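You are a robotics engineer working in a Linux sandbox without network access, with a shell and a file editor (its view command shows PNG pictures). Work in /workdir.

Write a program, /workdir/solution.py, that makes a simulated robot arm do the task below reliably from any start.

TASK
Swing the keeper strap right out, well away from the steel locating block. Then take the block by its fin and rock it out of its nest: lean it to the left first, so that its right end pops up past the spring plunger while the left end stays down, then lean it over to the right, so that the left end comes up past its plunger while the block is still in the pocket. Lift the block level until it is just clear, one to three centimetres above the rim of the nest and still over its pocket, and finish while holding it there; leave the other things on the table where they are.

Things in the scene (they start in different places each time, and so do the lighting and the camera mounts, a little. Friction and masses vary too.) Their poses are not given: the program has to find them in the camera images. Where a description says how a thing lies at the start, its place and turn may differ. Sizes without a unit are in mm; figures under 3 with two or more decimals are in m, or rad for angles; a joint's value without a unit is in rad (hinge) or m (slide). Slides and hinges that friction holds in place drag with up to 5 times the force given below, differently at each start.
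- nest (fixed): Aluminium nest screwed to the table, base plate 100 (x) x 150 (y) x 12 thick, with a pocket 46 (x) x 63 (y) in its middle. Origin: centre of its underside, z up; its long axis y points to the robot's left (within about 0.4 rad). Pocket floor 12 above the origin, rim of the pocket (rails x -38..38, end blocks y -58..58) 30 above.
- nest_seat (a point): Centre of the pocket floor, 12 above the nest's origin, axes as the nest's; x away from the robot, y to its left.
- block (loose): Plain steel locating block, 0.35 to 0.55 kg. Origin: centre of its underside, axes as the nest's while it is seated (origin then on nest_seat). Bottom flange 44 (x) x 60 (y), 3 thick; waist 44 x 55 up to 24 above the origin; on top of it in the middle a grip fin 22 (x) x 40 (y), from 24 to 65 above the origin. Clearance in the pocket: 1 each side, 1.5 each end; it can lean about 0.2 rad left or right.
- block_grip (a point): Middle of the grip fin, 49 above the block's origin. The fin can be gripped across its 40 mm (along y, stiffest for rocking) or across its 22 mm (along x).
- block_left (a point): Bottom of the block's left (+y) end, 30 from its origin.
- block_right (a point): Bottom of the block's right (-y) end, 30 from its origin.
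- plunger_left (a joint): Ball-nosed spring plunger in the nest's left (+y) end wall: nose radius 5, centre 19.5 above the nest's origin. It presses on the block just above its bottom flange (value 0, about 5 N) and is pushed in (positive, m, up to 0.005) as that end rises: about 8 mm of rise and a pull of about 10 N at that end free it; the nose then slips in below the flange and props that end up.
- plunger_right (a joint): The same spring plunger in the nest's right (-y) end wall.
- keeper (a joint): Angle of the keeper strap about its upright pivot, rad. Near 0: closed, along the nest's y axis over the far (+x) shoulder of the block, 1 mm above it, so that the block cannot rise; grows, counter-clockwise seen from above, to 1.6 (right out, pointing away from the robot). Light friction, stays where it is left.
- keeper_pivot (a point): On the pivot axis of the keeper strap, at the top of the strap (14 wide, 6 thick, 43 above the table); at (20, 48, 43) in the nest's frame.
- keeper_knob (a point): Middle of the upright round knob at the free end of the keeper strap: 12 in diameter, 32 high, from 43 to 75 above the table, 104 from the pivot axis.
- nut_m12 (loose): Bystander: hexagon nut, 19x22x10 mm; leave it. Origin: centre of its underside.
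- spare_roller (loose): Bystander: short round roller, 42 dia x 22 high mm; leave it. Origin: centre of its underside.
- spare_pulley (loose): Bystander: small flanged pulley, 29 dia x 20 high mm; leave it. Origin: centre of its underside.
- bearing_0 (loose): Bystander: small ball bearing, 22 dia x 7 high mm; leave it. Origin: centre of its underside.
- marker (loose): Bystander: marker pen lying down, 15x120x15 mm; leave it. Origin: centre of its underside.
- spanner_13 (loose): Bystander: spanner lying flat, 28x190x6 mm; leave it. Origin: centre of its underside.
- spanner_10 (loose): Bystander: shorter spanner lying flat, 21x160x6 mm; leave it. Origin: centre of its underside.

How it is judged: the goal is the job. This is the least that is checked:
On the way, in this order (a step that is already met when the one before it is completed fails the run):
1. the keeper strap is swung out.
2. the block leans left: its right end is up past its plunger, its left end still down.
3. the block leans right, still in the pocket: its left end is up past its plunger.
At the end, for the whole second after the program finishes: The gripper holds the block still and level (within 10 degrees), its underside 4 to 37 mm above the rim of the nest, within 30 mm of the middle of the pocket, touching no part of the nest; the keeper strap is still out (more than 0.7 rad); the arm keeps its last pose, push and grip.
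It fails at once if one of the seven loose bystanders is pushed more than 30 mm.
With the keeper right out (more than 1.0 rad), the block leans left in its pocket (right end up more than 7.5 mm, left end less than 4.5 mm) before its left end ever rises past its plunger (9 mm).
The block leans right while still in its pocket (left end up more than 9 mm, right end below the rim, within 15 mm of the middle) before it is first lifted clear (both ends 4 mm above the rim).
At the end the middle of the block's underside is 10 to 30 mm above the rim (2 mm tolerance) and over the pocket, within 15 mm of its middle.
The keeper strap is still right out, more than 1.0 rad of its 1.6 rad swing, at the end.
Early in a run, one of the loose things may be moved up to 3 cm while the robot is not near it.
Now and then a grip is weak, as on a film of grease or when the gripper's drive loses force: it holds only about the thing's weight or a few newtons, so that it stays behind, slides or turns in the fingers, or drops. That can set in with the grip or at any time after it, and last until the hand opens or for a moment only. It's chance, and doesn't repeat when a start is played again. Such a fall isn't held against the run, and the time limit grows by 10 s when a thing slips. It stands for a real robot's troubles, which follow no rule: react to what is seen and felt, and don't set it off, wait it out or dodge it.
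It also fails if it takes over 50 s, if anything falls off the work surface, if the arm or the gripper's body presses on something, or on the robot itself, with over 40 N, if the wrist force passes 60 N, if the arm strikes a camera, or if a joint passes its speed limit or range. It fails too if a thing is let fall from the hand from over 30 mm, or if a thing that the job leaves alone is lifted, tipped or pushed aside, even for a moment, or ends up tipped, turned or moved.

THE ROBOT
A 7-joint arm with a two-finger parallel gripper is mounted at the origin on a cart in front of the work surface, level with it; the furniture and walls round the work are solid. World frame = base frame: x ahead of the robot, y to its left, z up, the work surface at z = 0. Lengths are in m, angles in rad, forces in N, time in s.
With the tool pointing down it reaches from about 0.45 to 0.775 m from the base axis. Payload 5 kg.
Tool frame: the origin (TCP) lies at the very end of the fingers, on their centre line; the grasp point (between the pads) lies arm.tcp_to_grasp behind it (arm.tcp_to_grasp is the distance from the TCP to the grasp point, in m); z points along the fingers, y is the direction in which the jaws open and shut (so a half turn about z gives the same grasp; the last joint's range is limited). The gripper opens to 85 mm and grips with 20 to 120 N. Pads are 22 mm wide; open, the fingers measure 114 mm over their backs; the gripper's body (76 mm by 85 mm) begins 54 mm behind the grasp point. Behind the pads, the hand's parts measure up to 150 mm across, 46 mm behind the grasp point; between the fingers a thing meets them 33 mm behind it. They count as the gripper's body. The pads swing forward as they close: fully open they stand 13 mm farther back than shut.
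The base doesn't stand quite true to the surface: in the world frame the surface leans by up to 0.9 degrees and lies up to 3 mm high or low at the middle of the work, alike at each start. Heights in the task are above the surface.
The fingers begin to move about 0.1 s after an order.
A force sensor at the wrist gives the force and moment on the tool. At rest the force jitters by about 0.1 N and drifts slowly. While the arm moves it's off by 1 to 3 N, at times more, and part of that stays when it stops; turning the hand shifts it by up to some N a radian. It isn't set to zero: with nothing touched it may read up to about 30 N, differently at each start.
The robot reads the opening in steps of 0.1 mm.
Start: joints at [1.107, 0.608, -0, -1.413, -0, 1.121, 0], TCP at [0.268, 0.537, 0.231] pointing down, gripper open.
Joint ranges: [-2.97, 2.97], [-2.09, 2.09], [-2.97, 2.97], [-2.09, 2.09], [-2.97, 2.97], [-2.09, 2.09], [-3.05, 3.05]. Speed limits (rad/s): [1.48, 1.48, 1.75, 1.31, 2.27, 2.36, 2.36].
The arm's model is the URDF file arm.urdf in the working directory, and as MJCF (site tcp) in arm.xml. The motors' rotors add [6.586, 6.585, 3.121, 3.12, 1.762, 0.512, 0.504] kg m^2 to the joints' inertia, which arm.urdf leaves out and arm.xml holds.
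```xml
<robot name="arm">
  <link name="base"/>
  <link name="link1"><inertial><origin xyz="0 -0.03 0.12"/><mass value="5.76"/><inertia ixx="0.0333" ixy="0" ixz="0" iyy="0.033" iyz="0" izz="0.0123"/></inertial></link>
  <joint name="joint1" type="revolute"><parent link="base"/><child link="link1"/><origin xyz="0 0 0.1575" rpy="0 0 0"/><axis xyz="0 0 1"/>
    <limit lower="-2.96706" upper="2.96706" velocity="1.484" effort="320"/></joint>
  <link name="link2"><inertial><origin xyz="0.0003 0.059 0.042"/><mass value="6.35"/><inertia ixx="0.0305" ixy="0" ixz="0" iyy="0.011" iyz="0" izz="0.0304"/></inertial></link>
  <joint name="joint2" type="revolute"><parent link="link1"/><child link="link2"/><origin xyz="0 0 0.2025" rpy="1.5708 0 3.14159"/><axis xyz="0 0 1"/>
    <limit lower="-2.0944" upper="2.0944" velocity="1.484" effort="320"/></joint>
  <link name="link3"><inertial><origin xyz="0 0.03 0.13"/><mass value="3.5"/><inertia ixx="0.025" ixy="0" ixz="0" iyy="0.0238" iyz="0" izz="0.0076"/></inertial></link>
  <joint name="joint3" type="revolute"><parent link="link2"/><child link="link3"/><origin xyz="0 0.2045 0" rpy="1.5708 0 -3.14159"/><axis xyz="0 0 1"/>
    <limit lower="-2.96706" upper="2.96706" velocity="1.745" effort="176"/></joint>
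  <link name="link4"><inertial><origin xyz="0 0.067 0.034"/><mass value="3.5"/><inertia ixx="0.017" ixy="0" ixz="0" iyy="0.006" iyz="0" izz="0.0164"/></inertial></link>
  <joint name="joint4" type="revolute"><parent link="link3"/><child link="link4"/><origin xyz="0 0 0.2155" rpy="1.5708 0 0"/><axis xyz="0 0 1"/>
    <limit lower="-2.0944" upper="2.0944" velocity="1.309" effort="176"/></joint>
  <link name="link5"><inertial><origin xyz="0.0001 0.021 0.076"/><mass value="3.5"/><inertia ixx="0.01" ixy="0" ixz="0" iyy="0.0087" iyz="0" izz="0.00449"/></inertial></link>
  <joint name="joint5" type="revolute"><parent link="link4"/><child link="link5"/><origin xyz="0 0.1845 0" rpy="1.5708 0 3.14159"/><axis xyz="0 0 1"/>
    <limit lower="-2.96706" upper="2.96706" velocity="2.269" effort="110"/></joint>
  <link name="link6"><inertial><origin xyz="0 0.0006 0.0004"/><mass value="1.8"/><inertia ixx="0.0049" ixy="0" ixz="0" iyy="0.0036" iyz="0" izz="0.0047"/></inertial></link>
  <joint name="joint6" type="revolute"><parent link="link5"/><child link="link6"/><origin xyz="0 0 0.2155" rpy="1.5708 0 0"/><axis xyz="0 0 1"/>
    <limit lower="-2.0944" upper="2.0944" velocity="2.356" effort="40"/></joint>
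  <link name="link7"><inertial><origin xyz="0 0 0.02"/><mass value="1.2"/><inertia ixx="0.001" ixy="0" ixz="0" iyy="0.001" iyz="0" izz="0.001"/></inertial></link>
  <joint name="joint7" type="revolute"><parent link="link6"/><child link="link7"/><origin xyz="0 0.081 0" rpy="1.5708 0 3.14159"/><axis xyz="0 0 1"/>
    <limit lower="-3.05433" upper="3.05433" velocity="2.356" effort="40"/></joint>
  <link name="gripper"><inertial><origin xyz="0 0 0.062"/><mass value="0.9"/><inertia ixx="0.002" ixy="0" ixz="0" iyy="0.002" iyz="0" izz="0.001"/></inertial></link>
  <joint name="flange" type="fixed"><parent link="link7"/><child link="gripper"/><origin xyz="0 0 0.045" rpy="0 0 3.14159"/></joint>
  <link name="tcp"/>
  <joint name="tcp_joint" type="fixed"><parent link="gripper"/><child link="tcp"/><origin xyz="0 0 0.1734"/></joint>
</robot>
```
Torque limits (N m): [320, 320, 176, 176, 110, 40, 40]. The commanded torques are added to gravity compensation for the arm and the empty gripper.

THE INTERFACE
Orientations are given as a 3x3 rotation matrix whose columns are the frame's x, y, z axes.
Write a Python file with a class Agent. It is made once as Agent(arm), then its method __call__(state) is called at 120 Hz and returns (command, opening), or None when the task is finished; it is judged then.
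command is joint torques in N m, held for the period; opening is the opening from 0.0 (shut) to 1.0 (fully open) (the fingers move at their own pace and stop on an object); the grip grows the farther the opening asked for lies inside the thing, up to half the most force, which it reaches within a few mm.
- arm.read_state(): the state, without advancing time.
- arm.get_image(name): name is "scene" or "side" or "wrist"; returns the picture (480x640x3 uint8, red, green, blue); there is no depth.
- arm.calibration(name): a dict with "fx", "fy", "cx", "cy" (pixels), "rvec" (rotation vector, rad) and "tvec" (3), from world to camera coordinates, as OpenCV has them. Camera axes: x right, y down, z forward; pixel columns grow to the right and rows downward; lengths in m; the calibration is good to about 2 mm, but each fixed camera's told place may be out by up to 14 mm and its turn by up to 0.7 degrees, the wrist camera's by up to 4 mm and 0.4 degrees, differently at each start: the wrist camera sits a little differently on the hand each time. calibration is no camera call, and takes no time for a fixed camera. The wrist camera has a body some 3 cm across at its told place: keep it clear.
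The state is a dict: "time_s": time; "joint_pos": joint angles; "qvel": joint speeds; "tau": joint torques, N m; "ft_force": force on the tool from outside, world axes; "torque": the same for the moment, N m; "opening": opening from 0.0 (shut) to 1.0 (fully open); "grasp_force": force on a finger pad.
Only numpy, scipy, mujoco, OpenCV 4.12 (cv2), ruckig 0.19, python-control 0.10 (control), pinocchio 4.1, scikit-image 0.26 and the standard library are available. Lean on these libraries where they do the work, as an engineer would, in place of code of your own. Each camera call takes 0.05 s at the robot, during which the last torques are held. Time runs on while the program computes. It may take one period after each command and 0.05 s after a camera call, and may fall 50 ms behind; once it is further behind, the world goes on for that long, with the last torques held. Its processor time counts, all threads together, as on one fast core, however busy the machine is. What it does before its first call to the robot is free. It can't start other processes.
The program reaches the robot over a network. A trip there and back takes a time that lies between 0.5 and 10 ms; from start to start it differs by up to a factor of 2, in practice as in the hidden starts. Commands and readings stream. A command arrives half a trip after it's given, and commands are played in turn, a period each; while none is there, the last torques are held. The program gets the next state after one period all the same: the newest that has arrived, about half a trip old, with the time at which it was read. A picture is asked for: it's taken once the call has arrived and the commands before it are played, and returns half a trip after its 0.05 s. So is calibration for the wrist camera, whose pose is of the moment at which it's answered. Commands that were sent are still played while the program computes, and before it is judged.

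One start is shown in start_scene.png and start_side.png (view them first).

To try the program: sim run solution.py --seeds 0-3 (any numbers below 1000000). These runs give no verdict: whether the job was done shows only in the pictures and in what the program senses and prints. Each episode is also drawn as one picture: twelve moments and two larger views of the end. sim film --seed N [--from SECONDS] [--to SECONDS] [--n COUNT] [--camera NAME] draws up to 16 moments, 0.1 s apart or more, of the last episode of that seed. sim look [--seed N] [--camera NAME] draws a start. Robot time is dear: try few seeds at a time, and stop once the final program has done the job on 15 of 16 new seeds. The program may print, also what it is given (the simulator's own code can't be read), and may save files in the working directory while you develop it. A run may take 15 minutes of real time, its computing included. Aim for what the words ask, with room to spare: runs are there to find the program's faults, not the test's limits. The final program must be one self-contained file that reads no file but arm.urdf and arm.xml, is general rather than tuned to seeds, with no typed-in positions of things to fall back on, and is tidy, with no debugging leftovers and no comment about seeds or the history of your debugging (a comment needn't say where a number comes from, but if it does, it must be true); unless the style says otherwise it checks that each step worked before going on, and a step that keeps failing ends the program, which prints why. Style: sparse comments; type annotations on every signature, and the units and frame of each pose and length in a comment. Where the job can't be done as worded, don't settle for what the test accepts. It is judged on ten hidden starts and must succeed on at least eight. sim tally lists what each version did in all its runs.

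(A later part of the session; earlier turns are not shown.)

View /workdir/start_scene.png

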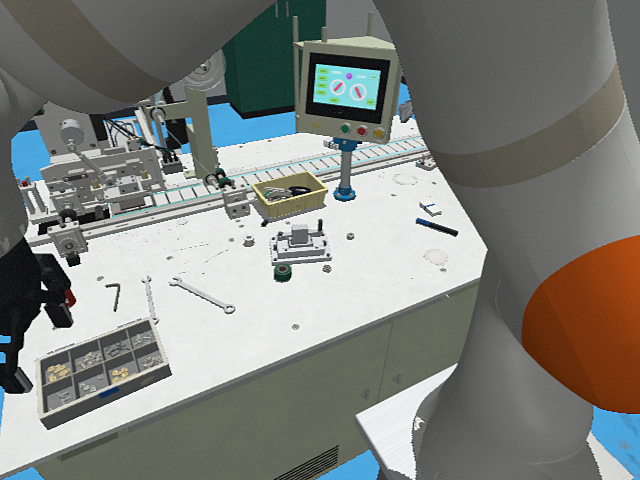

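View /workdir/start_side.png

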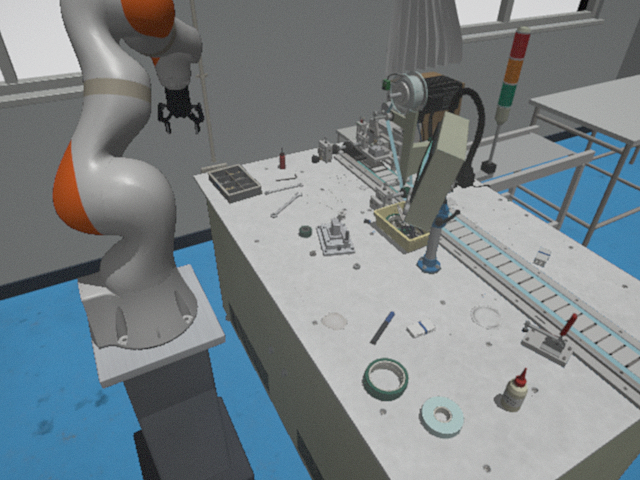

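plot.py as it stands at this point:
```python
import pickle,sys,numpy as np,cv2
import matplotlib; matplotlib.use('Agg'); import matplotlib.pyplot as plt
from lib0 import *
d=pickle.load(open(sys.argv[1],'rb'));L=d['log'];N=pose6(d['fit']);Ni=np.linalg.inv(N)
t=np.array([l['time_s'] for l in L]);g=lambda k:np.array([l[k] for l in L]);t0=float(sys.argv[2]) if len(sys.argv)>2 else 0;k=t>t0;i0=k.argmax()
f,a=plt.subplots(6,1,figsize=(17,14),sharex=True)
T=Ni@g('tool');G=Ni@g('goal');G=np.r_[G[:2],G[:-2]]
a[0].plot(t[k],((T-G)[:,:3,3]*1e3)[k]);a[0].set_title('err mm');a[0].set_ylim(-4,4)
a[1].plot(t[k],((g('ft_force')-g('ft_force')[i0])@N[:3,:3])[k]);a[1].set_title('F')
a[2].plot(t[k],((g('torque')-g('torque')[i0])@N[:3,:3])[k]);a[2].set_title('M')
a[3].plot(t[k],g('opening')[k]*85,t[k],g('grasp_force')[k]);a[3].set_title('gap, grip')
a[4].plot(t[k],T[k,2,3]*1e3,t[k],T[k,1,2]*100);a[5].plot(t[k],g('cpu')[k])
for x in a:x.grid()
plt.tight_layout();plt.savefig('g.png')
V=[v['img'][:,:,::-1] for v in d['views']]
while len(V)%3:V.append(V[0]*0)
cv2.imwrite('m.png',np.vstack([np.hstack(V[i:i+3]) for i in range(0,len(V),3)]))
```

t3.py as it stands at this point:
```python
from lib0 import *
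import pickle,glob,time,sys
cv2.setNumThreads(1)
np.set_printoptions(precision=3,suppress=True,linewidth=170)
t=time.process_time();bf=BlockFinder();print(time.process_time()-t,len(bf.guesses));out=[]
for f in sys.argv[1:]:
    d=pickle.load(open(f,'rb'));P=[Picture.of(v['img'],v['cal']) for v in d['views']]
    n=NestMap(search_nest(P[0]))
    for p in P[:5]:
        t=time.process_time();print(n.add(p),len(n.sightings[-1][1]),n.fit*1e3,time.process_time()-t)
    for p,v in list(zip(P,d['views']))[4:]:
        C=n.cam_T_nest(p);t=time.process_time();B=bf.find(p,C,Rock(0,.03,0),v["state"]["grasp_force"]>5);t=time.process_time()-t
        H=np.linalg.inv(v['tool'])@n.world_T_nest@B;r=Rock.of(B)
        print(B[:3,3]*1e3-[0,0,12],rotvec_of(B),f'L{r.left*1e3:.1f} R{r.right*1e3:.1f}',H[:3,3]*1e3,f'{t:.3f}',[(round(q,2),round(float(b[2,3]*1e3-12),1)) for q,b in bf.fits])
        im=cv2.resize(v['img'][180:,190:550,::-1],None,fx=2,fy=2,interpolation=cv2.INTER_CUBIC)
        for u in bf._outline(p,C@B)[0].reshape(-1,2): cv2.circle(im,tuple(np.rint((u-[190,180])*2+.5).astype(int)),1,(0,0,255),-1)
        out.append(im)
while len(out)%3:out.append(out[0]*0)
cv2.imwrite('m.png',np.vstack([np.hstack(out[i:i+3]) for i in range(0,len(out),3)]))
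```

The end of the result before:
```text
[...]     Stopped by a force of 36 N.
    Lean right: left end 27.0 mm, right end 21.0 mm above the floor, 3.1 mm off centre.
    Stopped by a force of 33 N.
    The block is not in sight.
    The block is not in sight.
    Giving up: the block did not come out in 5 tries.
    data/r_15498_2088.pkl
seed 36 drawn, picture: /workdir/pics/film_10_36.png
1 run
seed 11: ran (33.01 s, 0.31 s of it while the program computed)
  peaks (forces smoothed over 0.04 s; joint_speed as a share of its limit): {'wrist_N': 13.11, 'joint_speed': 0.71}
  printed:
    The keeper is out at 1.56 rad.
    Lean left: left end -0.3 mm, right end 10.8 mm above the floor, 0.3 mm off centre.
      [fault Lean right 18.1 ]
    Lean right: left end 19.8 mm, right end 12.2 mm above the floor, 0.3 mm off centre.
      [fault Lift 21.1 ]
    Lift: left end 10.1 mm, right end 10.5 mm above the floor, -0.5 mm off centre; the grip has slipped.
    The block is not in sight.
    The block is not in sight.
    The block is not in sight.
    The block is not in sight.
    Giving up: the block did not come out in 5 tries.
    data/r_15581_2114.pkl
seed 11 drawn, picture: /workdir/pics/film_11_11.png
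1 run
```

```bash
cd /workdir; cat > t3.py <<'E'
from lib0 import *
import pickle,glob,time,sys
cv2.setNumThreads(1)
np.set_printoptions(precision=3,suppress=True,linewidth=170)
bf=BlockFinder();out=[]
for f in sys.argv[1:]:
    d=pickle.load(open(f,'rb'));P=[Picture.of(v['img'],v['cal']) for v in d['views']]
    n=NestMap(np.eye(4));n.fit=d['fit'];print(f)
    for k,(p,v) in enumerate(list(zip(P,d['views']))[3:]):
        C=n.cam_T_nest(p);t=time.process_time();ok=bf.find(p,C,Rock(0,.03,0),v['state']['opening']<.55);t=time.process_time()-t
        q,B=max(bf.fits,key=lambda f:f[0])
        H=np.linalg.inv(v['tool'])@n.world_T_nest@B;r=Rock.of(B)
        print(k,f"{v['state']['time_s']:.1f} q{q:.2f}",B[:3,3]*1e3-[0,0,12],rotvec_of(B),f'L{r.left*1e3:.1f} R{r.right*1e3:.1f}',H[:3,3]*1e3,f'{t:.3f}',[(round(q,2),round(float(b[2,3]*1e3-12),1)) for q,b in bf.fits][:4])
        im=cv2.resize(v['img'][150:470,190:550,::-1],None,fx=1.33,fy=1.33,interpolation=cv2.INTER_CUBIC)
        for u in bf._outline(p,C@B)[0].reshape(-1,2): cv2.circle(im,tuple(np.rint((u-[190,150])*1.33).astype(int)),1,(0,0,255),-1)
        cv2.putText(im,str(k),(5,25),0,.8,(255,0,0),2);out.append(im)
while len(out)%4:out.append(out[0]*0)
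cv2.imwrite('m.png',np.vstack([np.hstack(out[i:i+4]) for i in range(0,len(out),4)]))
E
python3 plot.py data/r_15498_2088.pkl 14; python3 t3.py data/r_15581_2114.pkl; cp m.png m2.png; python3 t3.py data/r_15498_2088.pkl
```

View /workdir/m.png

View /workdir/m2.png

View /workdir/g.png

```text
data/r_15581_2114.pkl
0 13.7 q0.89 [0.151 0.113 0.13 ] [-0.004  0.006 -0.001] L0.0 R0.2 [-2.994 -0.629 85.159] 0.268 [(0.34, 35.3), (0.89, 0.2), (0.89, 0.1), (0.87, 0.0)]
1 15.7 q0.91 [-0.171  0.19  -0.129] [0.    0.012 0.001] L-0.1 R-0.1 [-2.896 -0.091 31.405] 0.330 [(0.24, 30.0), (0.91, -0.1), (0.91, -0.1), (0.91, -0.1)]
2 17.9 q0.89 [-0.13   0.236  5.187] [-0.186  0.013  0.   ] L-0.4 R10.7 [-2.996 -0.001 31.491] 0.351 [(0.17, 32.6), (0.89, 5.2), (0.89, 5.2), (0.89, 5.2)]
3 20.1 q0.90 [ 0.301  0.263 15.917] [ 0.127  0.017 -0.002] L19.7 R12.1 [-2.573 -0.458 30.147] 0.281 [(0.15, 25.2), (0.9, 15.9), (0.9, 15.9), (0.9, 16.0)]
4 22.2 q0.73 [ 0.14  -0.539 10.115] [-0.007  0.039  0.002] L9.9 R10.3 [-4.908  0.156 57.891] 0.351 [(0.29, 32.1), (0.73, 10.2), (0.73, 10.2), (0.73, 10.2)]
5 24.2 q0.38 [ 0.236 -1.14   9.836] [-0.014  0.003  0.005] L9.4 R10.3 [-2.524  1.076 86.523] 0.342 [(0.31, 23.1), (0.37, 12.1), (0.35, 26.9), (0.34, 29.1)]
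6 26.3 q0.40 [ 0.193 -1.169  9.69 ] [-0.013  0.002  0.005] L9.3 R10.1 [-2.618  1.127 86.667] 0.346 [(0.32, 25.0), (0.37, 12.6), (0.36, 26.9), (0.4, 9.7)]
7 28.4 q0.37 [-0.189 -0.381 12.425] [-0.006 -0.003  0.001] L12.3 R12.6 [-2.742  0.366 84.025] 0.367 [(0.33, 23.6), (0.35, 27.3), (0.33, 29.3), (0.35, 27.1)]
8 30.4 q0.37 [-0.158 -0.415 12.499] [-0.006 -0.003  0.001] L12.3 R12.7 [-2.734  0.4   83.935] 0.303 [(0.31, 24.5), (0.35, 27.5), (0.33, 29.2), (0.35, 27.5)]
data/r_15498_2088.pkl
0 14.0 q0.90 [-0.282 -0.449 -1.653] [-0.006  0.006 -0.002] L-1.8 R-1.5 [-7.92  -0.38  85.741] 0.295 [(0.34, 35.4), (0.86, -0.9), (0.9, -1.7), (0.86, -0.4)]
1 16.0 q0.90 [-0.041 -0.986 -0.265] [-0.007  0.006  0.002] L-0.5 R-0.1 [-6.708  0.435 31.007] 0.370 [(0.32, 29.9), (0.9, -0.1), (0.9, -0.1), (0.9, -0.1)]
2 18.2 q0.84 [ 0.355 -2.294  6.807] [-0.226  0.008  0.003] L0.1 R13.5 [-5.792  1.939 29.138] 0.266 [(0.17, 31.3), (0.84, 6.8), (0.8, 7.2), (0.84, 6.8)]
3 20.4 q0.86 [ 1.117  2.698 10.164] [0.172 0.018 0.001] L15.3 R5.0 [-5.55  -1.123 33.488] 0.349 [(0.13, 29.1), (0.86, 10.2), (0.86, 10.2), (0.86, 10.2)]
4 22.5 q0.84 [0.498 2.224 4.832] [ 0.212  0.006 -0.007] L11.1 R-1.5 [-6.81  -2.293 90.905] 0.345 [(0.25, 23.5), (0.83, 5.2), (0.68, 0.6), (0.84, 4.8)]
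5 25.0 q0.89 [0.795 2.3   6.878] [ 0.209  0.013 -0.001] L13.1 R0.7 [-5.971 -0.018 28.98 ] 0.255 [(0.08, 31.3), (0.89, 6.9), (0.89, 7.0), (0.89, 7.2)]
6 26.1 q0.85 [0.696 1.698 7.918] [0.108 0.028 0.001] L11.1 R4.7 [-10.452  -3.642  24.117] 0.221 [(0.25, 30.6), (0.85, 7.9), (0.85, 7.9), (0.85, 7.9)]
7 28.1 q0.56 [-0.993  4.438 30.513] [ 0.057 -0.027 -0.004] L32.2 R28.8 [-4.082 -4.436 63.285] 0.218 [(0.4, 29.5), (0.55, 30.5), (0.51, 32.6), (0.5, 36.7)]
8 30.8 q0.59 [-1.06   3.368 25.459] [ 0.066 -0.024 -0.005] L27.4 R23.5 [-7.946 -0.149 36.349] 0.250 [(0.59, 25.4), (0.59, 25.4), (0.46, 30.3), (0.4, 26.8)]
9 31.9 q0.60 [-0.501  3.116 23.956] [ 0.101 -0.015 -0.006] L27.0 R20.9 [-8.87  -0.784 36.048] 0.330 [(0.45, 23.0), (0.6, 24.0), (0.48, 22.9), (0.46, 27.2)]
10 34.0 q0.52 [-1.956  1.268 19.989] [ 0.015 -0.021 -0.   ] L20.4 R19.5 [-7.612 -1.276 80.06 ] 0.316 [(0.52, 20.0), (0.43, 30.1), (0.42, 29.4), (0.44, 30.5)]
11 36.0 q0.52 [-0.543  5.304 32.597] [ 0.105 -0.014 -0.001] L35.8 R29.4 [-4.341 -5.332 67.751] 0.323 [(0.51, 20.1), (0.42, 29.4), (0.43, 30.1), (0.44, 30.2)]
```

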